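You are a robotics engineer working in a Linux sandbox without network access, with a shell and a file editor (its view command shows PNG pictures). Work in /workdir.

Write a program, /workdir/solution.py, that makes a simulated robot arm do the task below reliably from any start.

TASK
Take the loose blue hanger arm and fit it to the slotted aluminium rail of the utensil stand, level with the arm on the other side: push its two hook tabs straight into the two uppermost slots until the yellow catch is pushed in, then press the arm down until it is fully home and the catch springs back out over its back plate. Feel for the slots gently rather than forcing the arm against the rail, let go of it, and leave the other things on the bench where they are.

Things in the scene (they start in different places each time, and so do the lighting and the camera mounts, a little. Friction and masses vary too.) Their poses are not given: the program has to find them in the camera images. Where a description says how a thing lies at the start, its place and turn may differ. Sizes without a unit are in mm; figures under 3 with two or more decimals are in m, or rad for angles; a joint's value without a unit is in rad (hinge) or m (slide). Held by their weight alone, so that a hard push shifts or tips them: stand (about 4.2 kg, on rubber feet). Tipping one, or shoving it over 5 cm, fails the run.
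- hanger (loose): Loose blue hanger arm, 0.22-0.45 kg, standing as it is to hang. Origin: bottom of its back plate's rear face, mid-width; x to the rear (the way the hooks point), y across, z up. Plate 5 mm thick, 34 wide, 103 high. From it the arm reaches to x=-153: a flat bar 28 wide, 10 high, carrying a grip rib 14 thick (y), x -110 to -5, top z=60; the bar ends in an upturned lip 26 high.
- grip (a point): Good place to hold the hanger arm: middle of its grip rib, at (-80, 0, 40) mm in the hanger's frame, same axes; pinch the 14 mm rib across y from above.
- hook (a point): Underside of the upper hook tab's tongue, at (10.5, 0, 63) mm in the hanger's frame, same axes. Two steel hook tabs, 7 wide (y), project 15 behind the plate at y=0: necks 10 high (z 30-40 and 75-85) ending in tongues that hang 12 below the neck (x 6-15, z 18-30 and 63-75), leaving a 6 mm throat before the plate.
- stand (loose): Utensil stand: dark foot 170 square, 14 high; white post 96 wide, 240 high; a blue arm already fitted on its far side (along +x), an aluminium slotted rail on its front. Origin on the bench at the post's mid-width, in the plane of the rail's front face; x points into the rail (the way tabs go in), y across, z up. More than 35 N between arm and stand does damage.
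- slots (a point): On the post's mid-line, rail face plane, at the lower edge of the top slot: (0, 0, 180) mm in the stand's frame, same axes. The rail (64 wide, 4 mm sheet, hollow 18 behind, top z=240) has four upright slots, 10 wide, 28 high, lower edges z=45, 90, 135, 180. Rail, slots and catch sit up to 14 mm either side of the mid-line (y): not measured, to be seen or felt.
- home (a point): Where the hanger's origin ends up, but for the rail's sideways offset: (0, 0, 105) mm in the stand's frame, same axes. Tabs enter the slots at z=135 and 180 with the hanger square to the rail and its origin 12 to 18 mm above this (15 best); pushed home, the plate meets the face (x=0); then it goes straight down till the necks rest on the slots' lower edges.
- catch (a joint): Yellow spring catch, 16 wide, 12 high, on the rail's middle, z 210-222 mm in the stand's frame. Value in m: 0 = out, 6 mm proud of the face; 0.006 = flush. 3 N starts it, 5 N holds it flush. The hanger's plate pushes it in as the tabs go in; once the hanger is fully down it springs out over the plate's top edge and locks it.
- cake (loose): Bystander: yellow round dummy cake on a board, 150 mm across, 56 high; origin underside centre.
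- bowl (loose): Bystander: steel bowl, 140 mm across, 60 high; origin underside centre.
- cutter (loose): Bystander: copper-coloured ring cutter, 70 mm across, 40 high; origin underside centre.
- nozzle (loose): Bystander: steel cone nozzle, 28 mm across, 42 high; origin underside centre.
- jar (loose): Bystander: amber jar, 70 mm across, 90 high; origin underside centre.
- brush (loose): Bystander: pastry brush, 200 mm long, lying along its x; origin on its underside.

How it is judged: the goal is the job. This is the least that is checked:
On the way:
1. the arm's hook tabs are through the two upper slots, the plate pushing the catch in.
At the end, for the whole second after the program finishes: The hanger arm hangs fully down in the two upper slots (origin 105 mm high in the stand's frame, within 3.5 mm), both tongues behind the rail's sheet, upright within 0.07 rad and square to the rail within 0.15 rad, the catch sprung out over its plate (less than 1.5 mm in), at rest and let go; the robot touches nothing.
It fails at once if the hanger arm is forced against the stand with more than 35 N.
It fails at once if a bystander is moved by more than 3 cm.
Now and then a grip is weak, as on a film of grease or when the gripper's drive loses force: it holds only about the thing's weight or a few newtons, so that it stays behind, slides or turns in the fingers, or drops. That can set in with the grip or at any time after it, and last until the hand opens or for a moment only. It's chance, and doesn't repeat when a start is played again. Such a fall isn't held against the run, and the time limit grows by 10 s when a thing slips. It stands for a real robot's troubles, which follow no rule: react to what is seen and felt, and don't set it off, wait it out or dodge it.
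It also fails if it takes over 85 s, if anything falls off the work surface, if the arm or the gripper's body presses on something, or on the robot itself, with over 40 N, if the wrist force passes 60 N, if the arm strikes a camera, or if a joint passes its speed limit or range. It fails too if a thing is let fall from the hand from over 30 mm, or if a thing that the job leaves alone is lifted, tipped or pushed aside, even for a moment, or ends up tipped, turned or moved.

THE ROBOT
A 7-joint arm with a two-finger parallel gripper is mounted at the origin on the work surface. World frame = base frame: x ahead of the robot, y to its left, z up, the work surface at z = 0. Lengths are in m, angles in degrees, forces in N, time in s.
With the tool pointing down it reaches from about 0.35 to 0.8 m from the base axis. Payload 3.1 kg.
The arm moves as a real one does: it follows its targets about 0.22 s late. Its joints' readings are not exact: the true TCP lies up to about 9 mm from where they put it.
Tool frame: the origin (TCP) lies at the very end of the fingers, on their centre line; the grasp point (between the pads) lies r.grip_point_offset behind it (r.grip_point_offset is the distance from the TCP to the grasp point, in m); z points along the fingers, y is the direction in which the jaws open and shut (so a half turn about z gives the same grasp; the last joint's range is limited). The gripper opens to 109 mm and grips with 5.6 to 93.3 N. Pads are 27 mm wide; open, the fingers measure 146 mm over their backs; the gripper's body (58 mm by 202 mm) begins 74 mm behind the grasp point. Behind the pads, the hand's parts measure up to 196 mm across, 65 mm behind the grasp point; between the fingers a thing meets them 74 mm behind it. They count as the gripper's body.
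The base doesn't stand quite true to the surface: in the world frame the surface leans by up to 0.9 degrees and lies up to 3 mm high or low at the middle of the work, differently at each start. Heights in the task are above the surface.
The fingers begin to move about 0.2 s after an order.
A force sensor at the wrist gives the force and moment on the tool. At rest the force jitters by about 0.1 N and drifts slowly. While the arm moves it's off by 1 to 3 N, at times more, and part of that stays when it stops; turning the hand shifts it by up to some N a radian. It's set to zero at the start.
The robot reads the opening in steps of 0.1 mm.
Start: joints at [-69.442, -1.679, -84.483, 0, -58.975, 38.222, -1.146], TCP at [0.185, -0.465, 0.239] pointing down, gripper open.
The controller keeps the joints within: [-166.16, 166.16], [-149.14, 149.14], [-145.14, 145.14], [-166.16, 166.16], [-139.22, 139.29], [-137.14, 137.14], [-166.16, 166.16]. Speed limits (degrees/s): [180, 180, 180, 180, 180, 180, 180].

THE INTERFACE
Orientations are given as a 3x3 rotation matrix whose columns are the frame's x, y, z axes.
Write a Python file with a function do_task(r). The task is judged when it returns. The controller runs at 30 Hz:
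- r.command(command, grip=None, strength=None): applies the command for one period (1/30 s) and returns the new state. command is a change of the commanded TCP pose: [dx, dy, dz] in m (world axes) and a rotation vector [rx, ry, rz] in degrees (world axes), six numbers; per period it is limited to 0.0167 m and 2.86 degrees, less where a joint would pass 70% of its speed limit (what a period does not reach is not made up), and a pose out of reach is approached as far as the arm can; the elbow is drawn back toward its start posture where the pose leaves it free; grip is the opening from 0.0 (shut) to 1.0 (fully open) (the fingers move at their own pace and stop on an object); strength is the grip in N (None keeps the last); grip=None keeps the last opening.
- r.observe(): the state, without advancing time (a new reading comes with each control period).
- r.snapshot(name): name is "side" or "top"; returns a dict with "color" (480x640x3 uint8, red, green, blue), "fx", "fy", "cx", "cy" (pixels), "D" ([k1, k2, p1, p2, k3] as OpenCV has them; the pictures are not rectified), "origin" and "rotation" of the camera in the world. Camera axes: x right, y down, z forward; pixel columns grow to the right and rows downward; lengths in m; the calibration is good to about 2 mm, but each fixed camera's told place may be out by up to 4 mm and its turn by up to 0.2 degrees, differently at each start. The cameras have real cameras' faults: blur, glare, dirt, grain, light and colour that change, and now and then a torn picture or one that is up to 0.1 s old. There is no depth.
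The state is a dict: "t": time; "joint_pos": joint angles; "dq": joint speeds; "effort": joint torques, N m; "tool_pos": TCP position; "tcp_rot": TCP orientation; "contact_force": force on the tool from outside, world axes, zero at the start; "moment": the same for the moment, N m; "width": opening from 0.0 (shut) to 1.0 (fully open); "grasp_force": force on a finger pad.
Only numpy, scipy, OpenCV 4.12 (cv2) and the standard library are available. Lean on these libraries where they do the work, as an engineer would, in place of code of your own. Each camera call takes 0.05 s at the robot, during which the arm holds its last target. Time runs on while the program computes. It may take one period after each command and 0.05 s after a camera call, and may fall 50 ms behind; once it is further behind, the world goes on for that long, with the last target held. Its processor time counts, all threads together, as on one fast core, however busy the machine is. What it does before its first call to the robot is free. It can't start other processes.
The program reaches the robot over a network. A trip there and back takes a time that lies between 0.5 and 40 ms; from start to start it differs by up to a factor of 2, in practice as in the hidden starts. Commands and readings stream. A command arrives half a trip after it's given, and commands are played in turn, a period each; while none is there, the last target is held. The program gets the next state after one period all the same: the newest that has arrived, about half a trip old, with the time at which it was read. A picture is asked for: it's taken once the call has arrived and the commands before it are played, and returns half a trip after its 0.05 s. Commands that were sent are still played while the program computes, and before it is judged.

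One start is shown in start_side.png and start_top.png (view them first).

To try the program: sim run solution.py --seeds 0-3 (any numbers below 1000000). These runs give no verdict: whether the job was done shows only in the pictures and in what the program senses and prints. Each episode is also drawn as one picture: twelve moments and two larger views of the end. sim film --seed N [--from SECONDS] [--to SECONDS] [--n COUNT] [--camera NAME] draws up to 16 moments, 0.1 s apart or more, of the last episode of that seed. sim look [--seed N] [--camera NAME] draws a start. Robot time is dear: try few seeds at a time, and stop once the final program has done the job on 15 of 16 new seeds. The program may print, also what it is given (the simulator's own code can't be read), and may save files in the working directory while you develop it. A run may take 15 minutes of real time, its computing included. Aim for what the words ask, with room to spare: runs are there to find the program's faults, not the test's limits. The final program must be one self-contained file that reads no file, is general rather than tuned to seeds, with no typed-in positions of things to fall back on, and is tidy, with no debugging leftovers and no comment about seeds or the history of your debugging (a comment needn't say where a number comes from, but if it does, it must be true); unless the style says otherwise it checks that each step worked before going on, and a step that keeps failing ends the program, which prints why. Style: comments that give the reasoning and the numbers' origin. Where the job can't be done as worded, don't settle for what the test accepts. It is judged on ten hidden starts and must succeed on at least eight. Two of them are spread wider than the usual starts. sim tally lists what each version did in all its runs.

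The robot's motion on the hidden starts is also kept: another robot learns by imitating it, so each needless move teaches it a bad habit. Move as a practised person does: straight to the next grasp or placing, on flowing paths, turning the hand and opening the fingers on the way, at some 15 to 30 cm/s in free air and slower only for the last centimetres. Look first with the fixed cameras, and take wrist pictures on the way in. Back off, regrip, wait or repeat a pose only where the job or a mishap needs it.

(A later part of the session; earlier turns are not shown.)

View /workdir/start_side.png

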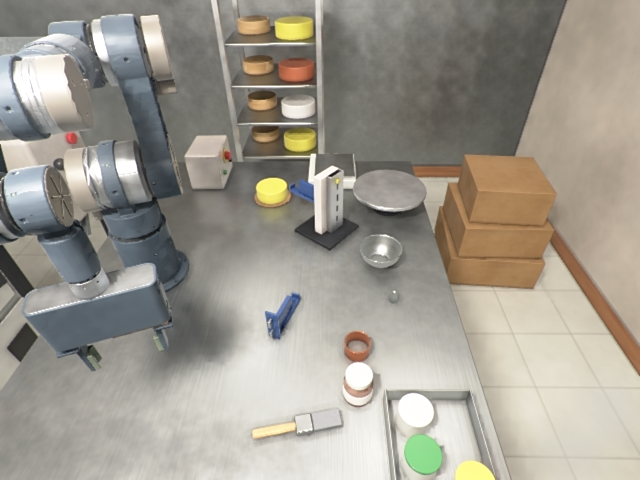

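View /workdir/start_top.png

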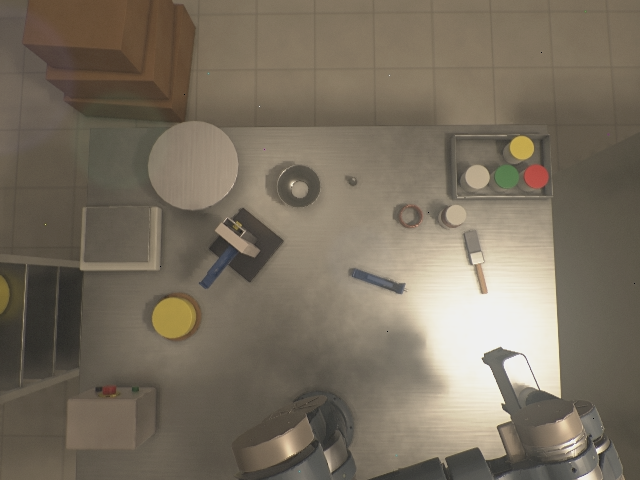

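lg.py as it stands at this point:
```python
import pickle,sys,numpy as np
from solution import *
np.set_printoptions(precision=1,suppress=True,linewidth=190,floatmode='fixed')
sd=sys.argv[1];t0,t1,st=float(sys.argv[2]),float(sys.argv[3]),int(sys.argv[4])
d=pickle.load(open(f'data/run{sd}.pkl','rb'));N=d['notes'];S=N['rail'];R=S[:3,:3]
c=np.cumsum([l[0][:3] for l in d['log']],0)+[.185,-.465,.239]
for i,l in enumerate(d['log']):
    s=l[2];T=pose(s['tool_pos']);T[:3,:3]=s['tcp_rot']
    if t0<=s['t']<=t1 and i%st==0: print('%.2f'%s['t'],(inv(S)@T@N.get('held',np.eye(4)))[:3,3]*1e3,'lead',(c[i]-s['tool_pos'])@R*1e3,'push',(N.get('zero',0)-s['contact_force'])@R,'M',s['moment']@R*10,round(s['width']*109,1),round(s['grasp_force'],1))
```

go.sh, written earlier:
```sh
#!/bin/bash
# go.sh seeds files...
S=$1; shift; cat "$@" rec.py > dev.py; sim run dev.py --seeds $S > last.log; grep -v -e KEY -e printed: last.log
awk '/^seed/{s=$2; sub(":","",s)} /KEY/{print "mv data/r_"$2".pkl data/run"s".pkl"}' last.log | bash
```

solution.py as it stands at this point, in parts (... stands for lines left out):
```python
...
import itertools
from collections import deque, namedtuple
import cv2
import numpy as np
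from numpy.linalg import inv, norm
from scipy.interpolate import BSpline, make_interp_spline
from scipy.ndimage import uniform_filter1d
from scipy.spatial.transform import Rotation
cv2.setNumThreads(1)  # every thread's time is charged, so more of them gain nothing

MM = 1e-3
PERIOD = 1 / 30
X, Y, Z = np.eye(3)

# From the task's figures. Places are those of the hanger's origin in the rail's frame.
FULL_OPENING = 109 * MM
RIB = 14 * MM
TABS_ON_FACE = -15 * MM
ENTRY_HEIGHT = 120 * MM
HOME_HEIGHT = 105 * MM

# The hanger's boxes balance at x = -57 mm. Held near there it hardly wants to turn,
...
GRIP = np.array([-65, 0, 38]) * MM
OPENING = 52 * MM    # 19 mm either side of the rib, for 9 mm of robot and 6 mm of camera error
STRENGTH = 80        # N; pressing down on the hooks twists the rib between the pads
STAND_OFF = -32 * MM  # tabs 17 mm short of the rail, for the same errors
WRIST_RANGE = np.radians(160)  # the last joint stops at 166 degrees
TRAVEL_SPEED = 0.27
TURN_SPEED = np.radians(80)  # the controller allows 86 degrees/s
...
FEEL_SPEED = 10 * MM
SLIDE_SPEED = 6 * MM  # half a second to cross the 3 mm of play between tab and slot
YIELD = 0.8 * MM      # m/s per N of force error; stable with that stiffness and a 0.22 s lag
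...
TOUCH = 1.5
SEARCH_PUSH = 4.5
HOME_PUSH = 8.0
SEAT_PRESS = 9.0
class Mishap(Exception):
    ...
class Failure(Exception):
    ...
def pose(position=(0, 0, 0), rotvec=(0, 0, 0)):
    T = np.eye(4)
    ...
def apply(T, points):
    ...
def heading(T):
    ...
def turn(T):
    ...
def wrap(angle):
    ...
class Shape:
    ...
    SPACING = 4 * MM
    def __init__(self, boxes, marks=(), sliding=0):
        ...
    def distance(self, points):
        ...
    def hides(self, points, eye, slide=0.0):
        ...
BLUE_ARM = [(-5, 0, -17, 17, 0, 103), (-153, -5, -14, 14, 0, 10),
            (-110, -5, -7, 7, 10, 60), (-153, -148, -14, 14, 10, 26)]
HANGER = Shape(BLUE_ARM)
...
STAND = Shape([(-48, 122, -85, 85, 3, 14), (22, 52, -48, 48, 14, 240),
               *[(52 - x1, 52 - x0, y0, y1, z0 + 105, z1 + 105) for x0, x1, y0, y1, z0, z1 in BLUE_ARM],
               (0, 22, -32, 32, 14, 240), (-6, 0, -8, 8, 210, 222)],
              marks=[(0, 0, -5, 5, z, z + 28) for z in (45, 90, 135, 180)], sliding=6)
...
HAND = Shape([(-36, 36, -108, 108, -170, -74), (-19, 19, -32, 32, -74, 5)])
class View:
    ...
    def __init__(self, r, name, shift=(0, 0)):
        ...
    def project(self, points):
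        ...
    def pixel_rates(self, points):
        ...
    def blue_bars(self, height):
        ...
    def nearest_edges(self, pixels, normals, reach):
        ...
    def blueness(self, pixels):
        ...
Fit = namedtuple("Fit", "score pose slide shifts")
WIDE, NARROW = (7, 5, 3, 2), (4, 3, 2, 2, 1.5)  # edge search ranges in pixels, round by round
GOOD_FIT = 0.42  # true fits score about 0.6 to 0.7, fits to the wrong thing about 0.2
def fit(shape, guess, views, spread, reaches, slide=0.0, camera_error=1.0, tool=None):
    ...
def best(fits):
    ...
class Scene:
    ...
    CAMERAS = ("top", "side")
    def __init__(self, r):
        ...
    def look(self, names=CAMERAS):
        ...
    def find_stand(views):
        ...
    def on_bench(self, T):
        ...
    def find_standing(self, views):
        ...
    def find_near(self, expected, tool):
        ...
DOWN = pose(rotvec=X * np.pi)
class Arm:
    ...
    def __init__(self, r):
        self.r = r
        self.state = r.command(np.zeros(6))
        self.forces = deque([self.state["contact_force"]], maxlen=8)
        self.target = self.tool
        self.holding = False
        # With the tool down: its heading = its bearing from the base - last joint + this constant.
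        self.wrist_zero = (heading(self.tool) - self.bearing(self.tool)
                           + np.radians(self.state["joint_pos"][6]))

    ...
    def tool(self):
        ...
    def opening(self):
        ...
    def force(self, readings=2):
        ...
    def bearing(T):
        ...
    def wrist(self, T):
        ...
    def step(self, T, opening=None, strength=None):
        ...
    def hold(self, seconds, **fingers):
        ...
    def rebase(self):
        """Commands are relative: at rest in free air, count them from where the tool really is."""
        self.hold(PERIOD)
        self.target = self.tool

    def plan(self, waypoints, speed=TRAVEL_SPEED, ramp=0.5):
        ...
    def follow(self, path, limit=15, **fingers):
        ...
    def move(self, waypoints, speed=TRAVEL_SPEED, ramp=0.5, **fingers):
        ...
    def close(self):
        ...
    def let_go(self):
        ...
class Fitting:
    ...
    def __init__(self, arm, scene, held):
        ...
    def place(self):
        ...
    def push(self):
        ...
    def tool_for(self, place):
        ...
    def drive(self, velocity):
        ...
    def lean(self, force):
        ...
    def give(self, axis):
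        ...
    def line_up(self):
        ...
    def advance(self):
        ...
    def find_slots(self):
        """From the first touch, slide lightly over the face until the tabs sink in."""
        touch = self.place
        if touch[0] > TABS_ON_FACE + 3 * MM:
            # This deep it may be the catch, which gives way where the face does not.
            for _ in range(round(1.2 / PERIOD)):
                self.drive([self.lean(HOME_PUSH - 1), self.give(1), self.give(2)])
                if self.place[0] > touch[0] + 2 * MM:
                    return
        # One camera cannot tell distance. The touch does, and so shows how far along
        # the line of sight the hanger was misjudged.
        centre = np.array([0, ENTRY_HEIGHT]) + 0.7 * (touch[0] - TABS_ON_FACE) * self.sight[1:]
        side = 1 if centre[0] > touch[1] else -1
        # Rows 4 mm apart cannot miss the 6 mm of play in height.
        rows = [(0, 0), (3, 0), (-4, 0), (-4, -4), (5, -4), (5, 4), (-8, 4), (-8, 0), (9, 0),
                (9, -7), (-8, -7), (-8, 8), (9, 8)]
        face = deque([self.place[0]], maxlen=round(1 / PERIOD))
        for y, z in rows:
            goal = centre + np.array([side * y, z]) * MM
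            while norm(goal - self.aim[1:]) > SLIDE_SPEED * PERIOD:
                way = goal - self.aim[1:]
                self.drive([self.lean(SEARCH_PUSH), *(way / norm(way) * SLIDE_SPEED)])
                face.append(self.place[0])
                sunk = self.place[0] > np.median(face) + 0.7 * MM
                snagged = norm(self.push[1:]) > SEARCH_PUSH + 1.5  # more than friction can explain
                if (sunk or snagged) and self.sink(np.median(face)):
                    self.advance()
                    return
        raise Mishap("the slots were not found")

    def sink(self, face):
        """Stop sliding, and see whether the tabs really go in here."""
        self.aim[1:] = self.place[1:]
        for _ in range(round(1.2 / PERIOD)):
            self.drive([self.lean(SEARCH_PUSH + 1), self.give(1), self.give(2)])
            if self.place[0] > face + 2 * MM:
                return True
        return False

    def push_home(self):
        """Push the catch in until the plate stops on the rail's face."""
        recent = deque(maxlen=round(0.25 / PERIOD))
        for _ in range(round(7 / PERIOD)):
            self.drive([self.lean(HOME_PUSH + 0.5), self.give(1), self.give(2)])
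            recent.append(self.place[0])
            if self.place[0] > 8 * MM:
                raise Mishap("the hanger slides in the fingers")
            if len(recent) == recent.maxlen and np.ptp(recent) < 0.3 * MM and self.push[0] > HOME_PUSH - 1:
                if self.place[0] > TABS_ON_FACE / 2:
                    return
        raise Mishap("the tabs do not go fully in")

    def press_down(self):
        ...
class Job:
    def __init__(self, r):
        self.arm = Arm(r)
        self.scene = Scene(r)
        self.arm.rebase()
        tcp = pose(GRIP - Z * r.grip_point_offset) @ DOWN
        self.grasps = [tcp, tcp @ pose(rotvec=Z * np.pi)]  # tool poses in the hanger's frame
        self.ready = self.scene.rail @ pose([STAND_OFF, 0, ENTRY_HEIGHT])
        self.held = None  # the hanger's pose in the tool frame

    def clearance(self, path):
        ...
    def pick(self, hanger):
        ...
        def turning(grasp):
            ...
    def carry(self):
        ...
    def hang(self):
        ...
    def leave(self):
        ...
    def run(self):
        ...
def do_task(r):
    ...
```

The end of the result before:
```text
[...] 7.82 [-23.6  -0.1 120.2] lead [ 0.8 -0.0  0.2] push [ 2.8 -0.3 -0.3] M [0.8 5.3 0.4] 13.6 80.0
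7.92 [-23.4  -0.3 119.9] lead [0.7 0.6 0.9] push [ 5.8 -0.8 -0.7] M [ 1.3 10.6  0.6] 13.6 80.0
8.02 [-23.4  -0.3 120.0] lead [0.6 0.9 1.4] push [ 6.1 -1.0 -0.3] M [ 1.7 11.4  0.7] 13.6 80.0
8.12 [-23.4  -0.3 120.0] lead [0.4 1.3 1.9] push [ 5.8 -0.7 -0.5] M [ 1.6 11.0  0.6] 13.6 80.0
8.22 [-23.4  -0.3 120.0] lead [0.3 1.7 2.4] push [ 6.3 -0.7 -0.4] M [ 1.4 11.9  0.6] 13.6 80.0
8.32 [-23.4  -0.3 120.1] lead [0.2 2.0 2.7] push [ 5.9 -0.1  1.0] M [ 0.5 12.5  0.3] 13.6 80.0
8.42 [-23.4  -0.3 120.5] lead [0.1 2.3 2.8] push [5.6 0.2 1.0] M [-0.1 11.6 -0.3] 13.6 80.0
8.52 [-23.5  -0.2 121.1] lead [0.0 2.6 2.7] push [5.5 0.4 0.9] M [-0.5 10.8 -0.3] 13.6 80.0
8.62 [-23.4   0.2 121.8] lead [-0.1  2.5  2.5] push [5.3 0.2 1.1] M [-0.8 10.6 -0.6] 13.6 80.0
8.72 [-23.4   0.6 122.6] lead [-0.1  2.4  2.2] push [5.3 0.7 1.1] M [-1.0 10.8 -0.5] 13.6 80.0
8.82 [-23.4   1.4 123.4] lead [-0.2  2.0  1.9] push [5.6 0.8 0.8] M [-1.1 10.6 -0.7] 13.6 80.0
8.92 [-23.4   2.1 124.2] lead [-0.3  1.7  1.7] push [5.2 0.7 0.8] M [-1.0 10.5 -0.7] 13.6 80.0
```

```bash
cd /workdir; python3 - <<'E'
s=open('solution.py').read()
s=s.replace('''        self.state = r.command(np.zeros(6))
''','''        self.state = r.observe()
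''').replace('''        self.target = self.tool
        self.holding = False
''','''        # Until it first moves the arm sags up to 13 mm off its target, the stated start pose.
        self.target = pose(START_TCP, Z * heading(self.tool)) @ DOWN
        self.holding = False
''').replace('''        self.scene = Scene(r)
        self.arm.rebase()
''','''        self.scene = Scene(r)
''').replace("FULL_OPENING = 109","START_TCP = (0.185, -0.465, 0.239)\nFULL_OPENING = 109")
a=s.index("        face = deque([self.place[0]]"); b=s.index("    def push_home")
s=s[:a]+'''        for y, z in rows:
            goal = centre + np.array([side * y, z]) * MM
            for _ in range(round(5 / PERIOD)):
                if self.place[0] > touch[0] + 3 * MM:
                    self.advance()
                    return
                way = goal - self.aim[1:]
                if norm(way) < SLIDE_SPEED * PERIOD:
                    break
                way /= norm(way)
                if self.push[1:] @ way > SEARCH_PUSH + 1:  # more than friction: a slot's wall
                    self.aim[1:] = self.place[1:]
                    break
                if self.push[0] < SEARCH_PUSH / 2:  # the face has gone from under the tabs
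                    self.drive([FEEL_SPEED / 2, self.give(1), self.give(2)])
                else:
                    self.drive([self.lean(SEARCH_PUSH), *(way * SLIDE_SPEED)])
        raise Mishap("the slots were not found")

'''+s[b:]
s=s.replace('''                if self.place[0] > TABS_ON_FACE / 2:
                    return
''','''                return
''')
open('solution.py','w').write(s)
E
sed -i "s/'sink',//" trace.py; ./go.sh 0-5 solution.py trace.py
```

```text
seed 0: ran (15.58 s, 0.42 s of it while the program computed)
  peaks (forces smoothed over 0.04 s; joint_speed as a share of its limit): {'wrist_N': 12.61, 'joint_speed': 0.3}
      find_standing t=0.8 0.64 [-187.5   98.9   -0.4] [ -0.   -0.  -61.5] ('stand', array([605.3, 134.5,   1.3]), 118)
      find_near t=6.5 0.66 [-34.9   0.3 118.9] [-0.  -0.1 -0.3] 
      advance None t=9.0 [ -6.1  -0.3 119.9] [ 2.3 -0.3 -0. ]
      find_slots None t=9.7 [ -4.1  -0.2 119.9] [4.  0.1 0.3]
      push_home None t=11.1 [  0.2  -0.2 119.9] [ 7.1 -0.4  1.1]
      press_down None t=12.7 [  0.1  -0.8 105.4] [  6.4  -3.2 -14. ]
      find_near t=14.3 0.62 [ -1.9  -0.7 104.2] [-0.  -0.2 -0.1] 
seed 1: ran (16.83 s, 0.43 s of it while the program computed)
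  peaks (forces smoothed over 0.04 s; joint_speed as a share of its limit): {'wrist_N': 9.48, 'joint_speed': 0.36}
      find_standing t=0.8 0.68 [-157.   329.7   -0.6] [   0.   -0. -133.] ('stand', array([676.9, 145.3,  -2.2]), 144)
      find_near t=7.1 0.60 [-30.2   1.9 118.8] [ 0.   0.1 -0.3] 
      advance None t=8.8 [-13.2  -0.6 119.6] [ 1.9 -0.1  0. ]
      advance None t=10.5 [ -4.3  -3.6 117.6] [ 2.  -0.2  0.1]
      find_slots None t=10.5 [ -4.3  -3.6 117.6] [ 2.  -0.2  0.1]
      push_home None t=12.4 [  2.   -3.4 117.6] [ 7.  -0.3 -0.2]
      press_down None t=14.0 [  2.1  -3.8 104.2] [  4.8  -1.4 -11.9]
      find_near t=15.5 0.55 [ -0.1  -2.2 105.2] [-0.  -0.5 -0. ] 
seed 2: ran (22.24 s, 0.58 s of it while the program computed)
  peaks (forces smoothed over 0.04 s; joint_speed as a share of its limit): {'wrist_N': 10.75, 'joint_speed': 0.32}
      find_standing t=1.0 0.57 [-148.2  258.1    0.3] [ 0.   0.  35.3] ('stand', array([635.3, 176.8,  -1.3]), 120)
      find_near t=6.7 0.59 [-32.1  -2.  120.2] [ 0.  -0.   0.2] 
      advance None t=8.4 [-14.3  -0.4 119.9] [ 1.8 -0.3  0.1]
      advance None t=15.8 [ -5.5   2.6 123.5] [ 1.5 -0.1 -0.2]
      find_slots None t=15.8 [ -5.5   2.6 123.5] [ 1.5 -0.1 -0.2]
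      push_home None t=17.6 [  0.6   2.7 123.5] [ 7.2 -0.3  0.9]
      press_down None t=19.4 [  0.5   2.  107.4] [  6.1  -2.3 -12.7]
      find_near t=20.9 0.60 [  0.6  -0.  104.8] [-0.1 -0.3 -0. ] 
seed 3: ran (16.54 s, 0.55 s of it while the program computed)
  peaks (forces smoothed over 0.04 s; joint_speed as a share of its limit): {'wrist_N': 10.49, 'joint_speed': 0.39}
      find_standing t=1.0 0.71 [-142.3  367.5   -0.7] [-0.   0.  58.6] ('stand', array([581.4, 244.2,  -2.9]), 134)
      find_near t=7.0 0.53 [-36.1   2.2 118.2] [ 0.1 -0.2  0.2] 
      advance None t=9.9 [ -2.4  -0.5 119.9] [1.8 0.  0.1]
      find_slots None t=10.6 [ -0.4  -0.4 120. ] [3.7 0.4 0. ]
      push_home None t=12.0 [  3.8  -0.4 119.9] [ 7.2 -0.1  1.2]
      press_down None t=13.6 [  4.2  -1.  105.8] [  5.1  -1.8 -13.2]
      find_near t=15.2 0.51 [  0.7  -0.3 104.8] [-0.  -0.4 -0.1] 
seed 4: ran (16.63 s, 0.45 s of it while the program computed)
  peaks (forces smoothed over 0.04 s; joint_speed as a share of its limit): {'wrist_N': 13.14, 'joint_speed': 0.51}
      find_standing t=0.8 0.69 [-248.8  222.3   -0.9] [  0.    0.  118.1] ('stand', array([530.1, 181.6,   0.9]), 119)
      find_near t=7.1 0.63 [-37.4   1.6 118.6] [ 0.  -0.2  0.4] 
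      advance None t=10.1 [ -2.   -0.4 119.9] [ 2.6 -0.5  0.4]
      find_slots None t=10.7 [  0.1  -0.3 119.9] [ 3.6 -0.5  0.7]
      push_home None t=12.0 [  4.   -0.3 119.8] [ 7.1 -0.8  0.9]
      press_down None t=13.8 [  4.2  -1.4 103.1] [  5.9  -2.8 -14.5]
      find_near t=15.3 0.55 [ -2.6  -0.9 104.1] [ 0.  -0.1  0. ] 
seed 5: ran (16.03 s, 0.42 s of it while the program computed)
  peaks (forces smoothed over 0.04 s; joint_speed as a share of its limit): {'wrist_N': 12.12, 'joint_speed': 0.53}
      find_standing t=0.8 0.57 [-304.3  268.6   -1.5] [ 0.  -0.  76.9] ('stand', array([529.9, 172.9,  -0. ]), 125)
      find_near t=6.7 0.62 [-37.3   1.2 119.2] [-0.1 -0.2  0.2] 
      advance None t=9.5 [ -3.9  -0.3 119.9] [ 2.3 -0.4  0.2]
      find_slots None t=10.1 [ -1.9  -0.3 119.9] [ 3.5  0.1 -0.1]
      push_home None t=11.5 [  2.3  -0.3 119.9] [ 7.1 -0.3  0.9]
      press_down None t=13.1 [  2.7  -0.8 104.5] [  4.7  -2.3 -13.8]
      find_near t=14.7 0.61 [ -0.9  -0.6 103.6] [-0.  -0.4 -0.1] 
seed 0 drawn, picture: /workdir/pics/film_24_0.png
seed 1 drawn, picture: /workdir/pics/film_24_1.png
seed 2 drawn, picture: /workdir/pics/film_24_2.png
seed 3 drawn, picture: /workdir/pics/film_24_3.png
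seed 4 drawn, picture: /workdir/pics/film_24_4.png
seed 5 drawn, picture: /workdir/pics/film_24_5.png
6 run
```

View /workdir/pics/film_24_2.png

```bash
cd /workdir; python3 lg.py 2 8.2 21 4; python3 lg.py 4 3.8 5.2 2;python3 lg.py 4 12.8 15 2
```

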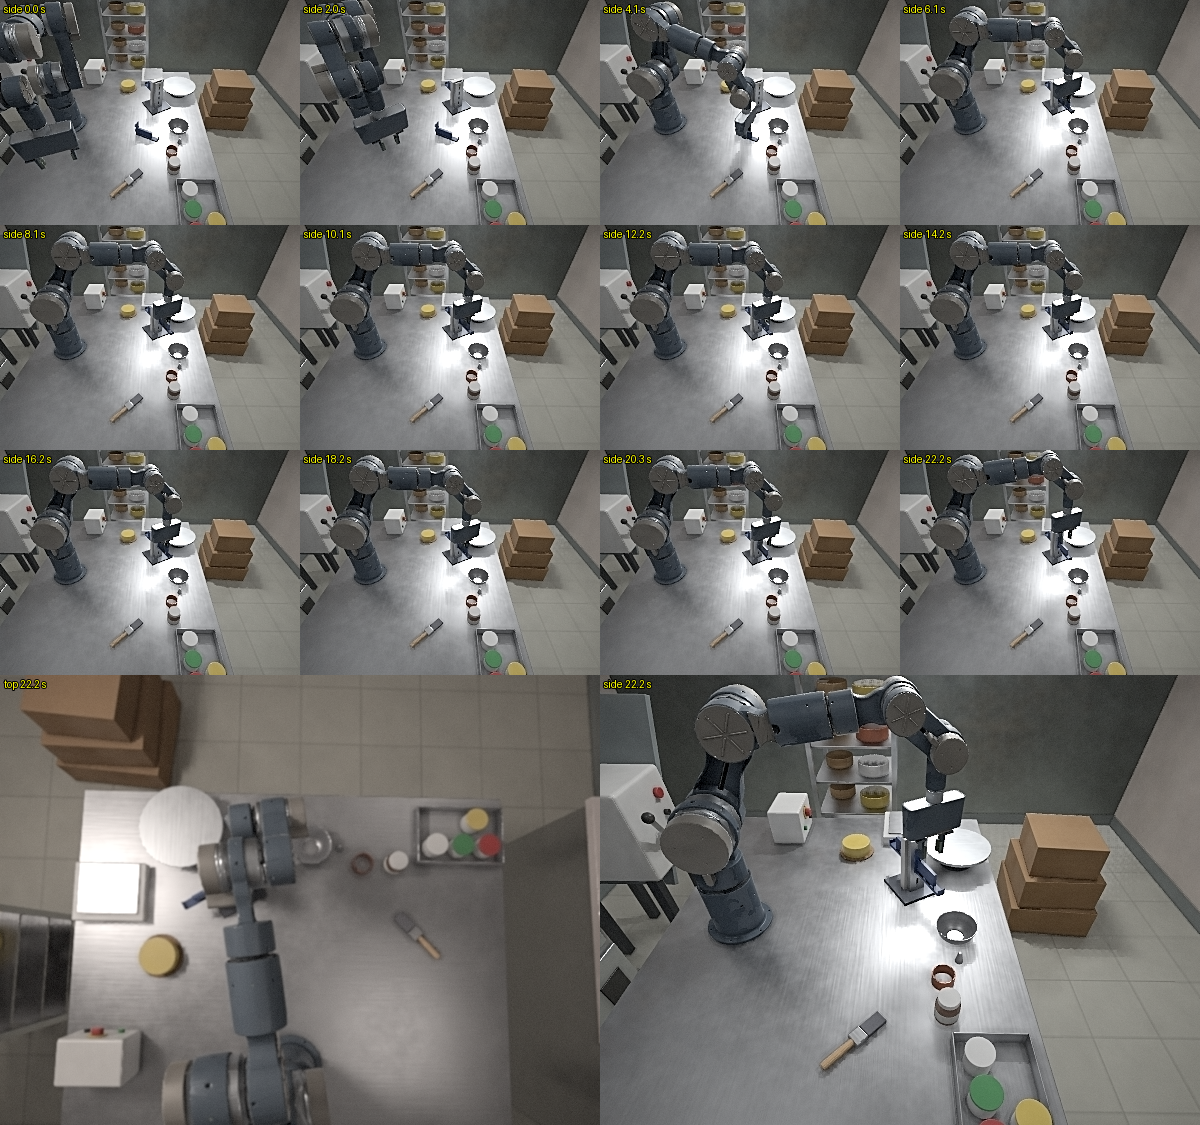

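```text
8.27 [-14.9  -0.3 119.9] lead [1.9 0.1 0.5] push [-0.2 -0.2  0.0] M [ 0.0 -0.1  0.0] 13.6 80.0
8.40 [-14.4  -0.5 119.9] lead [0.8 0.3 0.4] push [ 2.6 -0.1  0.2] M [0.5 5.0 0.1] 13.6 80.0
8.53 [-14.3  -0.6 120.0] lead [ 0.9  0.5 -0.1] push [ 4.9 -0.4  0.4] M [ 1.1 10.1  0.2] 13.6 80.0
8.67 [-14.3  -0.6 120.0] lead [ 0.8  1.3 -0.1] push [ 5.3 -0.3  0.1] M [ 0.8 10.0  0.1] 13.6 80.0
8.80 [-14.3  -0.5 119.8] lead [0.7 2.0 0.0] push [ 5.8  0.4 -1.0] M [-0.9 10.2 -0.7] 13.6 80.0
8.93 [-14.3  -0.5 119.9] lead [ 0.5  2.7 -0.1] push [ 6.2  1.5 -0.4] M [-2.2 11.4 -1.3] 13.6 80.0
9.07 [-14.3   0.0 119.9] lead [ 0.3  1.4 -0.1] push [ 6.7  1.1 -0.3] M [-2.4 12.8 -1.4] 13.6 80.0
9.20 [-14.2   0.1 119.9] lead [ 0.0  0.6 -0.1] push [ 6.4  1.2 -0.3] M [-2.6 12.9 -1.4] 13.6 80.0
9.33 [-14.3   0.0 120.0] lead [-0.1 -0.1 -0.2] push [6.2 0.8 0.7] M [-1.6 12.9 -1.1] 13.6 80.0
9.47 [-14.2  -0.0 119.9] lead [-0.3 -0.8 -0.0] push [ 5.7  0.0 -0.2] M [-0.1 11.6 -0.3] 13.6 80.0
9.60 [-14.2  -0.1 119.8] lead [-0.4 -1.5  0.0] push [ 5.6 -0.8 -0.7] M [ 1.2 10.6  0.3] 13.6 80.0
9.73 [-14.3  -0.3 119.7] lead [-0.4 -2.0  0.2] push [ 5.0 -1.1 -0.3] M [1.8 9.6 0.5] 13.6 80.0
9.87 [-14.3  -1.3 119.6] lead [-0.4 -1.9  0.3] push [ 4.2 -0.8 -0.1] M [1.5 8.7 0.4] 13.6 80.0
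10.00 [-14.3  -2.3 119.5] lead [-0.4 -1.6  0.5] push [ 3.8 -0.9 -0.2] M [1.5 7.9 0.4] 13.6 80.0
10.13 [-14.3  -3.2 119.4] lead [-0.3 -1.2  0.2] push [ 3.4 -0.8  0.1] M [1.4 6.6 0.4] 13.6 80.0
10.27 [-14.3  -4.1 119.3] lead [-0.3 -0.3 -0.5] push [ 3.7 -0.7 -0.2] M [1.2 7.0 0.5] 13.6 80.0
10.40 [-14.3  -4.6 118.9] lead [-0.2  0.1 -0.9] push [ 3.7 -0.7 -0.5] M [0.9 7.6 0.3] 13.6 80.0
10.53 [-14.3  -4.7 118.7] lead [-0.1  0.3 -1.5] push [ 4.2 -0.7 -0.6] M [0.9 8.3 0.3] 13.6 80.0
10.67 [-14.3  -5.0 118.2] lead [-0.1  0.5 -1.9] push [ 4.2 -0.2 -0.7] M [0.8 8.4 0.3] 13.6 80.0
10.80 [-14.3  -5.1 117.0] lead [-0.0  1.0 -1.1] push [ 4.7 -0.0 -1.3] M [-0.2  9.1 -0.2] 13.6 80.0
10.93 [-14.3  -4.9 116.0] lead [-0.1  1.6 -0.0] push [ 5.3  0.1 -1.0] M [-0.6 10.1 -0.2] 13.6 80.0
11.07 [-14.2  -4.5 114.8] lead [-0.2  2.0  1.2] push [ 6.1  0.1 -1.3] M [-0.9 12.0 -0.4] 13.6 80.0
11.20 [-14.2  -4.3 114.3] lead [-0.4  2.5  1.6] push [ 6.4  1.0 -0.5] M [-1.4 13.4 -0.8] 13.6 80.0
11.33 [-14.2  -4.2 114.3] lead [-0.7  3.2  1.6] push [6.8 1.3 0.2] M [-2.7 14.0 -1.2] 13.6 80.0
11.47 [-14.3  -3.6 114.4] lead [-0.9  3.4  1.5] push [ 6.9  1.1 -0.1] M [-2.5 13.6 -1.1] 13.6 80.0
11.60 [-14.3  -2.6 114.4] lead [-1.1  3.3  1.5] push [ 6.1  1.0 -0.1] M [-2.4 12.4 -1.1] 13.6 80.0
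11.73 [-14.3  -1.6 114.4] lead [-1.3  3.1  1.6] push [ 5.6  1.2 -0.2] M [-2.1 11.3 -1.0] 13.6 80.0
11.87 [-14.3  -0.7 114.3] lead [-1.4  3.0  1.6] push [ 5.3  1.3 -0.3] M [-2.0 10.5 -0.9] 13.6 80.0
12.00 [-14.3   0.5 114.4] lead [-1.4  2.7  1.6] push [ 5.0  1.3 -0.3] M [-2.2 10.3 -0.8] 13.6 80.0
12.13 [-14.3   2.3 114.8] lead [-1.4  1.7  1.2] push [3.4 0.9 0.6] M [-1.3  7.6 -0.6] 13.6 80.0
12.27 [-14.3   3.3 115.2] lead [-1.2  1.1  1.3] push [2.6 0.7 0.0] M [-1.0  5.4 -0.4] 13.6 80.0
12.40 [-14.3   4.2 115.5] lead [-0.8  0.2  1.4] push [1.9 0.5 0.1] M [-0.7  4.2 -0.2] 13.6 80.0
12.53 [-14.4   4.4 116.0] lead [-0.1 -0.0  0.9] push [2.0 0.1 0.5] M [0.1 4.4 0.0] 13.6 80.0
12.67 [-14.4   4.4 116.2] lead [0.6 0.0 0.6] push [ 2.1 -0.1  0.4] M [-0.1  4.5 -0.1] 13.6 80.0
12.80 [-14.4   4.4 116.3] lead [ 1.1 -0.1  1.0] push [2.3 0.4 0.5] M [-0.2  5.1 -0.1] 13.6 80.0
12.93 [-14.4   4.3 116.5] lead [ 1.3 -0.0  1.3] push [ 4.7 -0.5  0.8] M [0.6 9.9 0.3] 13.6 80.0
13.07 [-14.3   4.2 116.9] lead [1.2 0.2 1.7] push [ 6.4 -0.2  1.4] M [ 0.9 13.8  0.4] 13.6 80.0
13.20 [-14.3   4.0 117.2] lead [0.9 0.3 2.0] push [ 6.6 -0.2  1.3] M [ 0.5 14.3  0.1] 13.6 80.0
13.33 [-14.3   4.0 117.5] lead [0.7 0.3 2.6] push [ 6.6 -0.2  1.3] M [ 0.1 14.4  0.0] 13.6 80.0
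13.47 [-14.3   4.0 118.0] lead [0.5 0.4 2.9] push [ 6.4 -0.3  1.4] M [ 0.3 14.2  0.2] 13.6 80.0
13.60 [-14.3   3.9 118.9] lead [0.3 0.5 2.8] push [ 6.3 -0.4  1.2] M [ 0.2 13.8  0.2] 13.6 80.0
13.73 [-14.3   3.9 119.7] lead [0.1 0.5 2.8] push [5.9 0.2 1.3] M [ 0.1 13.2  0.1] 13.6 80.0
13.87 [-14.2   3.9 120.5] lead [-0.1  0.6  2.8] push [5.9 0.3 1.4] M [ 0.1 12.5  0.0] 13.6 80.0
14.00 [-14.2   3.9 121.2] lead [-0.3  0.4  2.7] push [ 5.8 -0.1  1.5] M [ 0.1 12.6  0.1] 13.6 80.0
14.13 [-14.2   3.8 122.0] lead [-0.4 -0.3  1.9] push [5.5 0.1 1.2] M [ 0.2 12.1  0.2] 13.6 80.0
14.27 [-12.6   3.6 123.3] lead [-1.8 -0.6  0.7] push [-0.7  0.9  0.5] M [-1.3 -0.0 -0.6] 13.6 80.0
14.40 [-13.6   3.4 124.2] lead [-0.2 -0.5 -0.2] push [ 1.0 -0.1 -0.2] M [0.1 1.0 0.0] 13.6 80.0
14.53 [-13.1   3.7 123.4] lead [-0.0 -0.7  0.6] push [-0.2 -0.2  0.5] M [-0.2 -0.2 -0.4] 13.6 80.0
14.67 [-12.9   3.3 123.5] lead [ 0.5 -0.4  0.6] push [-0.5  0.6 -0.4] M [-0.1 -0.3  0.0] 13.6 80.0
14.80 [-12.5   3.1 123.4] lead [ 0.7 -0.2  0.7] push [-0.1 -0.3  0.2] M [0.1 0.1 0.0] 13.6 80.0
14.93 [-11.8   2.8 123.5] lead [0.6 0.2 0.6] push [-0.0  0.1  0.1] M [-0.3  0.1  0.0] 13.6 80.0
15.07 [-10.8   3.2 123.1] lead [ 0.7 -0.2  1.0] push [-0.4 -0.3 -0.2] M [0.1 0.0 0.0] 13.6 80.0
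15.20 [-10.4   2.7 123.4] lead [1.6 0.2 0.6] push [-0.3  0.0  0.0] M [-0.1  0.2  0.0] 13.6 80.0
15.33 [ -9.4   2.4 123.6] lead [1.9 0.5 0.4] push [-0.4 -0.1 -0.3] M [0.1 0.0 0.0] 13.6 80.0
15.47 [ -8.0   2.5 123.6] lead [1.9 0.4 0.4] push [-0.0 -0.1 -0.5] M [ 0.0 -0.0 -0.0] 13.6 80.0
15.60 [ -6.7   2.7 123.5] lead [1.8 0.3 0.5] push [-0.2 -0.3 -0.3] M [0.0 0.1 0.0] 13.6 80.0
15.73 [ -5.5   2.7 123.5] lead [2.0 0.2 0.5] push [ 1.3 -0.2 -0.2] M [0.3 2.1 0.1] 13.6 80.0
15.87 [ -5.2   2.6 123.5] lead [0.9 0.3 0.4] push [ 2.8 -0.2  0.4] M [0.3 5.7 0.3] 13.6 80.0
16.00 [ -4.8   2.7 123.5] lead [1.1 0.2 0.4] push [ 3.1 -0.3  0.3] M [0.1 5.7 0.1] 13.6 80.0
16.13 [ -4.5   2.7 123.5] lead [1.3 0.2 0.4] push [ 3.1 -0.0 -0.0] M [-0.2  5.5  0.1] 13.6 80.0
16.27 [ -3.8   2.7 123.5] lead [1.2 0.1 0.4] push [3.7 0.5 0.5] M [-0.7  6.1 -0.1] 13.6 80.0
16.40 [ -3.0   2.8 123.5] lead [0.9 0.1 0.5] push [3.9 0.5 0.6] M [-0.6  6.6 -0.1] 13.6 80.0
16.53 [ -2.3   2.8 123.5] lead [0.8 0.1 0.5] push [4.1 0.4 0.6] M [-0.6  7.2 -0.1] 13.6 80.0
16.67 [ -1.7   2.8 123.5] lead [0.6 0.1 0.5] push [4.2 0.4 1.0] M [-0.5  7.5 -0.0] 13.6 80.0
16.80 [ -1.2   2.8 123.5] lead [0.6 0.1 0.5] push [4.5 0.1 0.8] M [-0.5  7.9 -0.1] 13.6 80.0
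16.93 [ -0.7   2.8 123.5] lead [0.5 0.1 0.5] push [ 4.7 -0.0  0.7] M [-0.5  8.2 -0.1] 13.6 80.0
17.07 [ -0.2   2.8 123.5] lead [0.4 0.1 0.5] push [4.5 0.4 1.3] M [-0.4  8.4 -0.1] 13.6 80.0
17.20 [  0.2   2.8 123.5] lead [0.4 0.1 0.4] push [4.8 0.2 1.1] M [-0.4  8.7 -0.0] 13.6 80.0
17.33 [  0.5   2.8 123.5] lead [0.4 0.1 0.4] push [5.2 0.0 0.9] M [-0.2  9.9  0.2] 13.6 80.0
17.47 [  0.6   2.7 123.5] lead [0.7 0.2 0.3] push [ 6.5 -0.5  0.8] M [ 0.6 12.6  0.4] 13.6 80.0
17.60 [  0.6   2.7 123.5] lead [ 0.8  0.2 -0.4] push [ 7.6 -0.3  0.7] M [ 1.0 14.8  0.8] 13.6 80.0
17.73 [  0.6   2.6 123.4] lead [ 0.7  0.3 -3.0] push [ 8.1 -0.8 -0.5] M [ 1.7 15.5  1.0] 13.6 80.0
17.87 [  0.6   2.3 122.8] lead [ 0.6  0.6 -5.0] push [ 7.9 -0.2 -1.8] M [ 0.9 14.7  0.9] 13.6 80.0
18.00 [  0.5   2.2 121.2] lead [ 0.5  0.6 -6.2] push [ 7.9 -0.2 -1.9] M [ 0.4 14.2  0.7] 13.6 80.0
18.13 [  0.5   2.1 118.9] lead [ 0.5  0.8 -6.5] push [ 7.3  0.2 -1.8] M [ 0.0 13.7  0.5] 13.6 80.0
18.27 [  0.5   2.2 116.1] lead [ 0.4  0.6 -5.0] push [ 7.3  0.1 -1.9] M [ 0.0 13.8  0.5] 13.6 80.0
18.40 [  0.5   2.2 114.0] lead [ 0.3  0.6 -4.3] push [ 7.4  0.1 -1.7] M [ 0.0 13.8  0.6] 13.6 80.0
18.53 [  0.5   2.2 112.5] lead [ 0.3  0.6 -4.1] push [ 7.2  0.0 -1.5] M [ 0.2 13.3  0.5] 13.6 80.0
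18.67 [  0.5   2.2 111.2] lead [ 0.3  0.7 -4.1] push [ 7.5  0.1 -2.0] M [ 0.2 13.0  0.3] 13.6 80.0
18.80 [  0.6   2.1 109.8] lead [ 0.2  0.7 -4.1] push [ 6.9  0.4 -2.1] M [-0.0 13.8  0.8] 13.6 80.0
18.93 [  0.6   2.2 108.4] lead [ 0.2  0.6 -4.0] push [ 6.9  0.1 -1.9] M [ 0.3 13.6  1.1] 13.6 80.0
19.07 [  0.6   2.2 107.8] lead [ 0.3  0.7 -4.5] push [ 6.4 -1.1 -5.4] M [ 2.1 12.0  1.3] 13.6 80.0
19.20 [  0.5   2.1 107.5] lead [ 0.4  0.9 -4.6] push [  6.1  -2.0 -10.3] M [4.5 9.6 2.2] 13.6 80.0
19.33 [  0.5   2.0 107.5] lead [ 0.5  1.1 -4.4] push [  6.1  -2.3 -12.5] M [5.6 8.4 2.5] 13.6 80.0
19.47 [  0.5   2.0 107.4] lead [-0.3 -0.1  0.3] push [  6.1  -2.3 -12.5] M [5.8 8.0 2.5] 13.6 80.0
19.60 [  0.7   1.7 107.9] lead [-0.6  0.1 -0.1] push [ 3.9 -1.5 -3.9] M [ 1.4  3.8 -0.2] 14.4 0.0
19.73 [  2.5   1.3 108.2] lead [-2.3  0.6 -0.2] push [-0.1 -0.0 -4.3] M [-0.2 -0.7 -0.1] 35.5 0.0
19.87 [  2.7   1.4 107.8] lead [-2.4  0.4  5.1] push [-0.7  0.1 -3.8] M [-0.2 -0.8  0.0] 50.7 0.0
20.00 [  2.1   1.8 109.0] lead [-1.8  0.1 16.3] push [ 0.4 -0.3 -3.4] M [ 0.1 -0.2 -0.0] 51.9 0.0
20.13 [  2.3   2.7 115.4] lead [-1.8 -0.8 29.6] push [-0.1 -0.1 -2.8] M [ 0.2 -0.6  0.0] 52.0 0.0
20.27 [  1.4   1.8 131.6] lead [-0.8 -0.1 34.5] push [-0.6  0.4 -3.2] M [-0.0 -0.4  0.1] 52.0 0.0
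20.40 [  0.7   0.6 152.5] lead [-0.1  0.9 31.9] push [ 0.3  0.7 -4.0] M [-0.1 -0.4 -0.0] 52.0 0.0
20.53 [  0.6   0.4 172.0] lead [ 0.0  1.1 23.0] push [-0.0  0.2 -3.7] M [ 0.1 -0.5 -0.0] 52.0 0.0
20.67 [  0.7   0.4 186.4] lead [ 0.0  1.0 11.5] push [-0.2  0.6 -4.8] M [ 0.1 -0.5 -0.1] 52.0 0.0
3.80 [-247.0  217.3    3.6] lead [-0.4 -0.5 -5.6] push [ 0.8  2.3 -2.9] M [-1.0  0.1 -0.4] 52.0 0.0
3.87 [-247.1  217.0    1.2] lead [-0.3 -0.2 -3.1] push [ 0.6  2.4 -2.9] M [-0.9  0.0 -0.4] 52.0 0.0
3.93 [-247.5  216.5    0.1] lead [ 0.0  0.3 -2.0] push [ 0.8  2.6 -3.3] M [-1.0  0.1 -0.4] 47.6 0.0
4.00 [-247.8  216.1   -0.5] lead [ 0.3  0.7 -1.5] push [ 0.9  2.4 -3.4] M [-1.1  0.2 -0.3] 36.5 0.0
4.07 [-247.8  216.0   -0.9] lead [ 0.3  0.8 -1.1] push [ 0.6  2.3 -3.4] M [-1.1  0.1 -0.3] 23.7 0.0
4.13 [-247.3  216.4   -1.2] lead [-0.2  0.4 -0.8] push [-0.4  1.6 -3.3] M [ 0.6 -2.6 -0.2] 13.6 80.0
4.20 [-247.5  216.2   -1.2] lead [ 0.0  0.6 -0.3] push [ 0.1  1.8 -8.9] M [ 1.0 -2.5 -0.2] 13.6 80.0
4.27 [-247.5  216.2   -1.2] lead [0.0 0.6 2.3] push [  0.1   1.5 -10.2] M [ 1.7 -2.8 -0.2] 13.6 80.0
4.33 [-247.5  216.2   -1.2] lead [0.0 0.6 7.0] push [ -0.0   1.6 -10.0] M [ 1.9 -2.6 -0.2] 13.6 80.0
4.40 [-247.5  216.2   -1.2] lead [ 0.0  0.6 13.8] push [ 0.2  1.8 -8.0] M [ 1.1 -2.5 -0.1] 13.6 80.0
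4.47 [-246.9  216.9   -0.8] lead [-0.6  0.1 22.3] push [1.3 3.5 1.5] M [-2.7  1.0 -0.3] 13.6 80.0
4.53 [-244.8  219.4    2.4] lead [-2.4 -2.2 30.1] push [-0.3  1.7  2.2] M [ 0.4 -1.3 -0.4] 13.6 80.0
4.60 [-244.9  219.2    9.0] lead [-1.8 -2.8 35.8] push [0.1 2.0 2.0] M [-0.6 -0.6 -0.3] 13.6 80.0
4.67 [-246.4  217.6   18.4] lead [ 0.7 -2.8 39.2] push [0.9 3.1 1.3] M [-1.2  0.6 -0.3] 13.6 80.0
4.73 [-246.8  216.5   29.4] lead [ 2.9 -4.0 41.4] push [2.0 3.0 0.2] M [-1.2  0.5 -0.4] 13.6 80.0
4.80 [-245.9  215.9   41.2] lead [ 4.7 -6.4 41.6] push [ 1.7  2.2 -0.5] M [-0.7  0.4 -0.3] 13.6 80.0
4.87 [-244.1  214.9   53.5] lead [ 6.5 -9.1 39.4] push [ 0.2  3.3 -1.0] M [-0.5  0.1 -0.2] 13.6 80.0
4.93 [-241.6  213.2   65.9] lead [  8.7 -11.7  35.1] push [ 0.6  1.4 -0.2] M [-0.5  0.3 -0.2] 13.6 80.0
5.00 [-238.1  210.8   77.7] lead [ 10.8 -14.4  29.5] push [ 0.7  2.3 -0.6] M [-0.7  0.4 -0.2] 13.6 80.0
5.07 [-233.3  208.0   88.1] lead [ 12.9 -17.3  23.2] push [-0.1  2.2  0.1] M [-0.6  0.4 -0.1] 13.6 80.0
5.13 [-227.2  204.5   96.7] lead [ 14.6 -20.0  16.9] push [ 0.5  2.4 -0.8] M [-0.4  0.3 -0.2] 13.6 80.0
5.20 [-219.9  200.2  103.6] lead [ 15.7 -22.0  11.5] push [1.5 1.7 0.5] M [-0.7  0.5 -0.2] 13.6 80.0
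12.86 [  4.1  -1.1 109.4] lead [ 0.0  0.9 -3.9] push [ 7.8 -0.2 -1.5] M [ 0.1 12.3  0.6] 13.6 80.0
12.93 [  4.1  -1.1 108.6] lead [-0.0  0.9 -3.8] push [ 7.7 -0.5 -1.7] M [ 0.2 12.1  0.6] 13.6 80.0
12.99 [  4.1  -1.1 107.9] lead [-0.0  0.9 -3.8] push [ 7.9 -0.1 -1.6] M [ 0.1 12.0  0.6] 13.6 80.0
13.06 [  4.1  -1.1 107.3] lead [-0.1  1.0 -3.8] push [ 7.7 -0.6 -1.5] M [ 0.2 12.0  0.5] 13.6 80.0
13.12 [  4.1  -1.2 106.6] lead [-0.1  1.0 -3.8] push [ 7.8 -0.2 -1.5] M [ 0.2 11.8  0.5] 13.6 80.0
13.19 [  4.1  -1.2 106.0] lead [-0.2  1.0 -3.8] push [ 7.5 -0.4 -1.9] M [ 0.1 11.8  0.5] 13.6 80.0
13.26 [  4.1  -1.2 105.2] lead [-0.2  1.0 -3.7] push [ 7.2  0.0 -1.5] M [ 0.1 12.1  1.1] 13.6 80.0
13.32 [  4.1  -1.1 104.5] lead [-0.3  1.0 -3.7] push [ 7.2 -0.3 -2.0] M [ 0.1 11.8  1.2] 13.6 80.0
13.39 [  4.1  -1.2 103.9] lead [-0.3  1.0 -3.7] push [ 7.1 -0.0 -1.7] M [ 0.1 12.0  1.2] 13.6 80.0
13.46 [  4.2  -1.1 103.4] lead [-0.3  1.0 -3.9] push [ 6.9 -0.5 -5.7] M [1.0 9.1 1.1] 13.6 80.0
13.53 [  4.2  -1.2 103.4] lead [-0.4  1.1 -4.3] push [ 6.7 -1.4 -7.0] M [2.3 8.4 1.6] 13.6 80.0
13.59 [  4.2  -1.3 103.3] lead [-0.3  1.2 -4.3] push [  6.0  -1.9 -10.2] M [3.7 6.7 1.9] 13.6 80.0
13.66 [  4.2  -1.3 103.2] lead [-0.3  1.4 -4.3] push [  6.1  -2.5 -13.1] M [4.8 5.8 2.2] 13.6 80.0
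13.72 [  4.2  -1.4 103.1] lead [-0.2  1.5 -4.1] push [  5.8  -2.8 -14.3] M [5.5 5.2 2.3] 13.6 80.0
13.79 [  4.2  -1.4 103.1] lead [-0.2 -0.1  0.3] push [  5.9  -2.9 -15.0] M [5.8 4.9 2.5] 13.6 80.0
13.86 [  4.2  -1.4 103.1] lead [-0.2 -0.1  0.3] push [  6.1  -3.0 -14.3] M [5.9 5.1 2.5] 13.6 80.0
13.93 [  4.2  -1.5 103.3] lead [-0.2  0.0  0.2] push [ 5.6 -2.5 -9.2] M [5.0 5.5 2.4] 13.6 80.0
13.99 [  4.3  -1.9 103.4] lead [-0.3  0.3  0.0] push [ 2.8 -0.9 -3.8] M [ 0.8  3.2 -0.5] 14.4 0.0
14.06 [  6.1  -2.3 103.5] lead [-2.0  0.7  0.1] push [-1.7  0.2 -3.4] M [-0.5 -1.5 -0.0] 23.2 0.0
14.12 [  6.0  -2.1 103.5] lead [-1.9  0.5  0.1] push [-0.2 -0.2 -3.6] M [-0.1 -0.0 -0.0] 35.5 0.0
14.19 [  6.0  -2.1 103.5] lead [-1.9  0.6  1.6] push [-0.0  0.0 -3.7] M [-0.2 -0.1  0.0] 47.0 0.0
14.26 [  6.2  -1.9 103.3] lead [-2.1  0.5  5.1] push [-0.4  0.0 -3.5] M [-0.2 -0.4 -0.1] 50.7 0.0
14.32 [  5.9  -1.7 103.5] lead [-1.8  0.3 10.2] push [ 0.1 -0.5 -2.9] M [0.1 0.1 0.0] 51.7 0.0
14.39 [  5.8  -1.6 104.6] lead [-1.6  0.3 16.3] push [-0.3  0.0 -3.0] M [-0.4 -0.2 -0.0] 51.9 0.0
14.46 [  5.7  -1.0 106.9] lead [-1.6 -0.2 23.2] push [ 0.5 -0.5 -3.1] M [-0.2  0.0 -0.0] 52.0 0.0
14.53 [  5.8  -0.4 111.4] lead [-1.6 -0.7 29.3] push [ 0.2 -0.5 -3.1] M [ 0.0 -0.2 -0.0] 52.0 0.0
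14.59 [  5.6  -0.8 118.6] lead [-1.4 -0.2 32.7] push [-0.0 -0.8 -3.1] M [-0.2 -0.1  0.0] 52.0 0.0
14.66 [  5.2  -1.5 127.6] lead [-1.0  0.5 34.2] push [ 0.1  0.1 -3.3] M [-0.2 -0.1  0.0] 52.0 0.0
14.72 [  4.9  -2.0 137.7] lead [-0.7  1.1 34.2] push [-0.4 -0.1 -2.7] M [-0.2 -0.1  0.1] 52.0 0.0
14.79 [  4.6  -2.2 147.9] lead [-0.4  1.3 32.1] push [ 0.3 -0.4 -3.2] M [-0.2 -0.0  0.0] 52.0 0.0
14.86 [  4.5  -2.2 158.1] lead [-0.3  1.3 28.2] push [ 0.2 -0.2 -3.2] M [-0.1 -0.1  0.0] 52.0 0.0
14.93 [  4.4  -2.3 167.4] lead [-0.1  1.4 23.1] push [ 0.1  0.1 -3.5] M [-0.2  0.0 -0.0] 52.0 0.0
14.99 [  4.3  -2.3 175.6] lead [-0.1  1.4 17.4] push [-0.6 -0.5 -4.0] M [-0.1 -0.2 -0.0] 52.0 0.0
```

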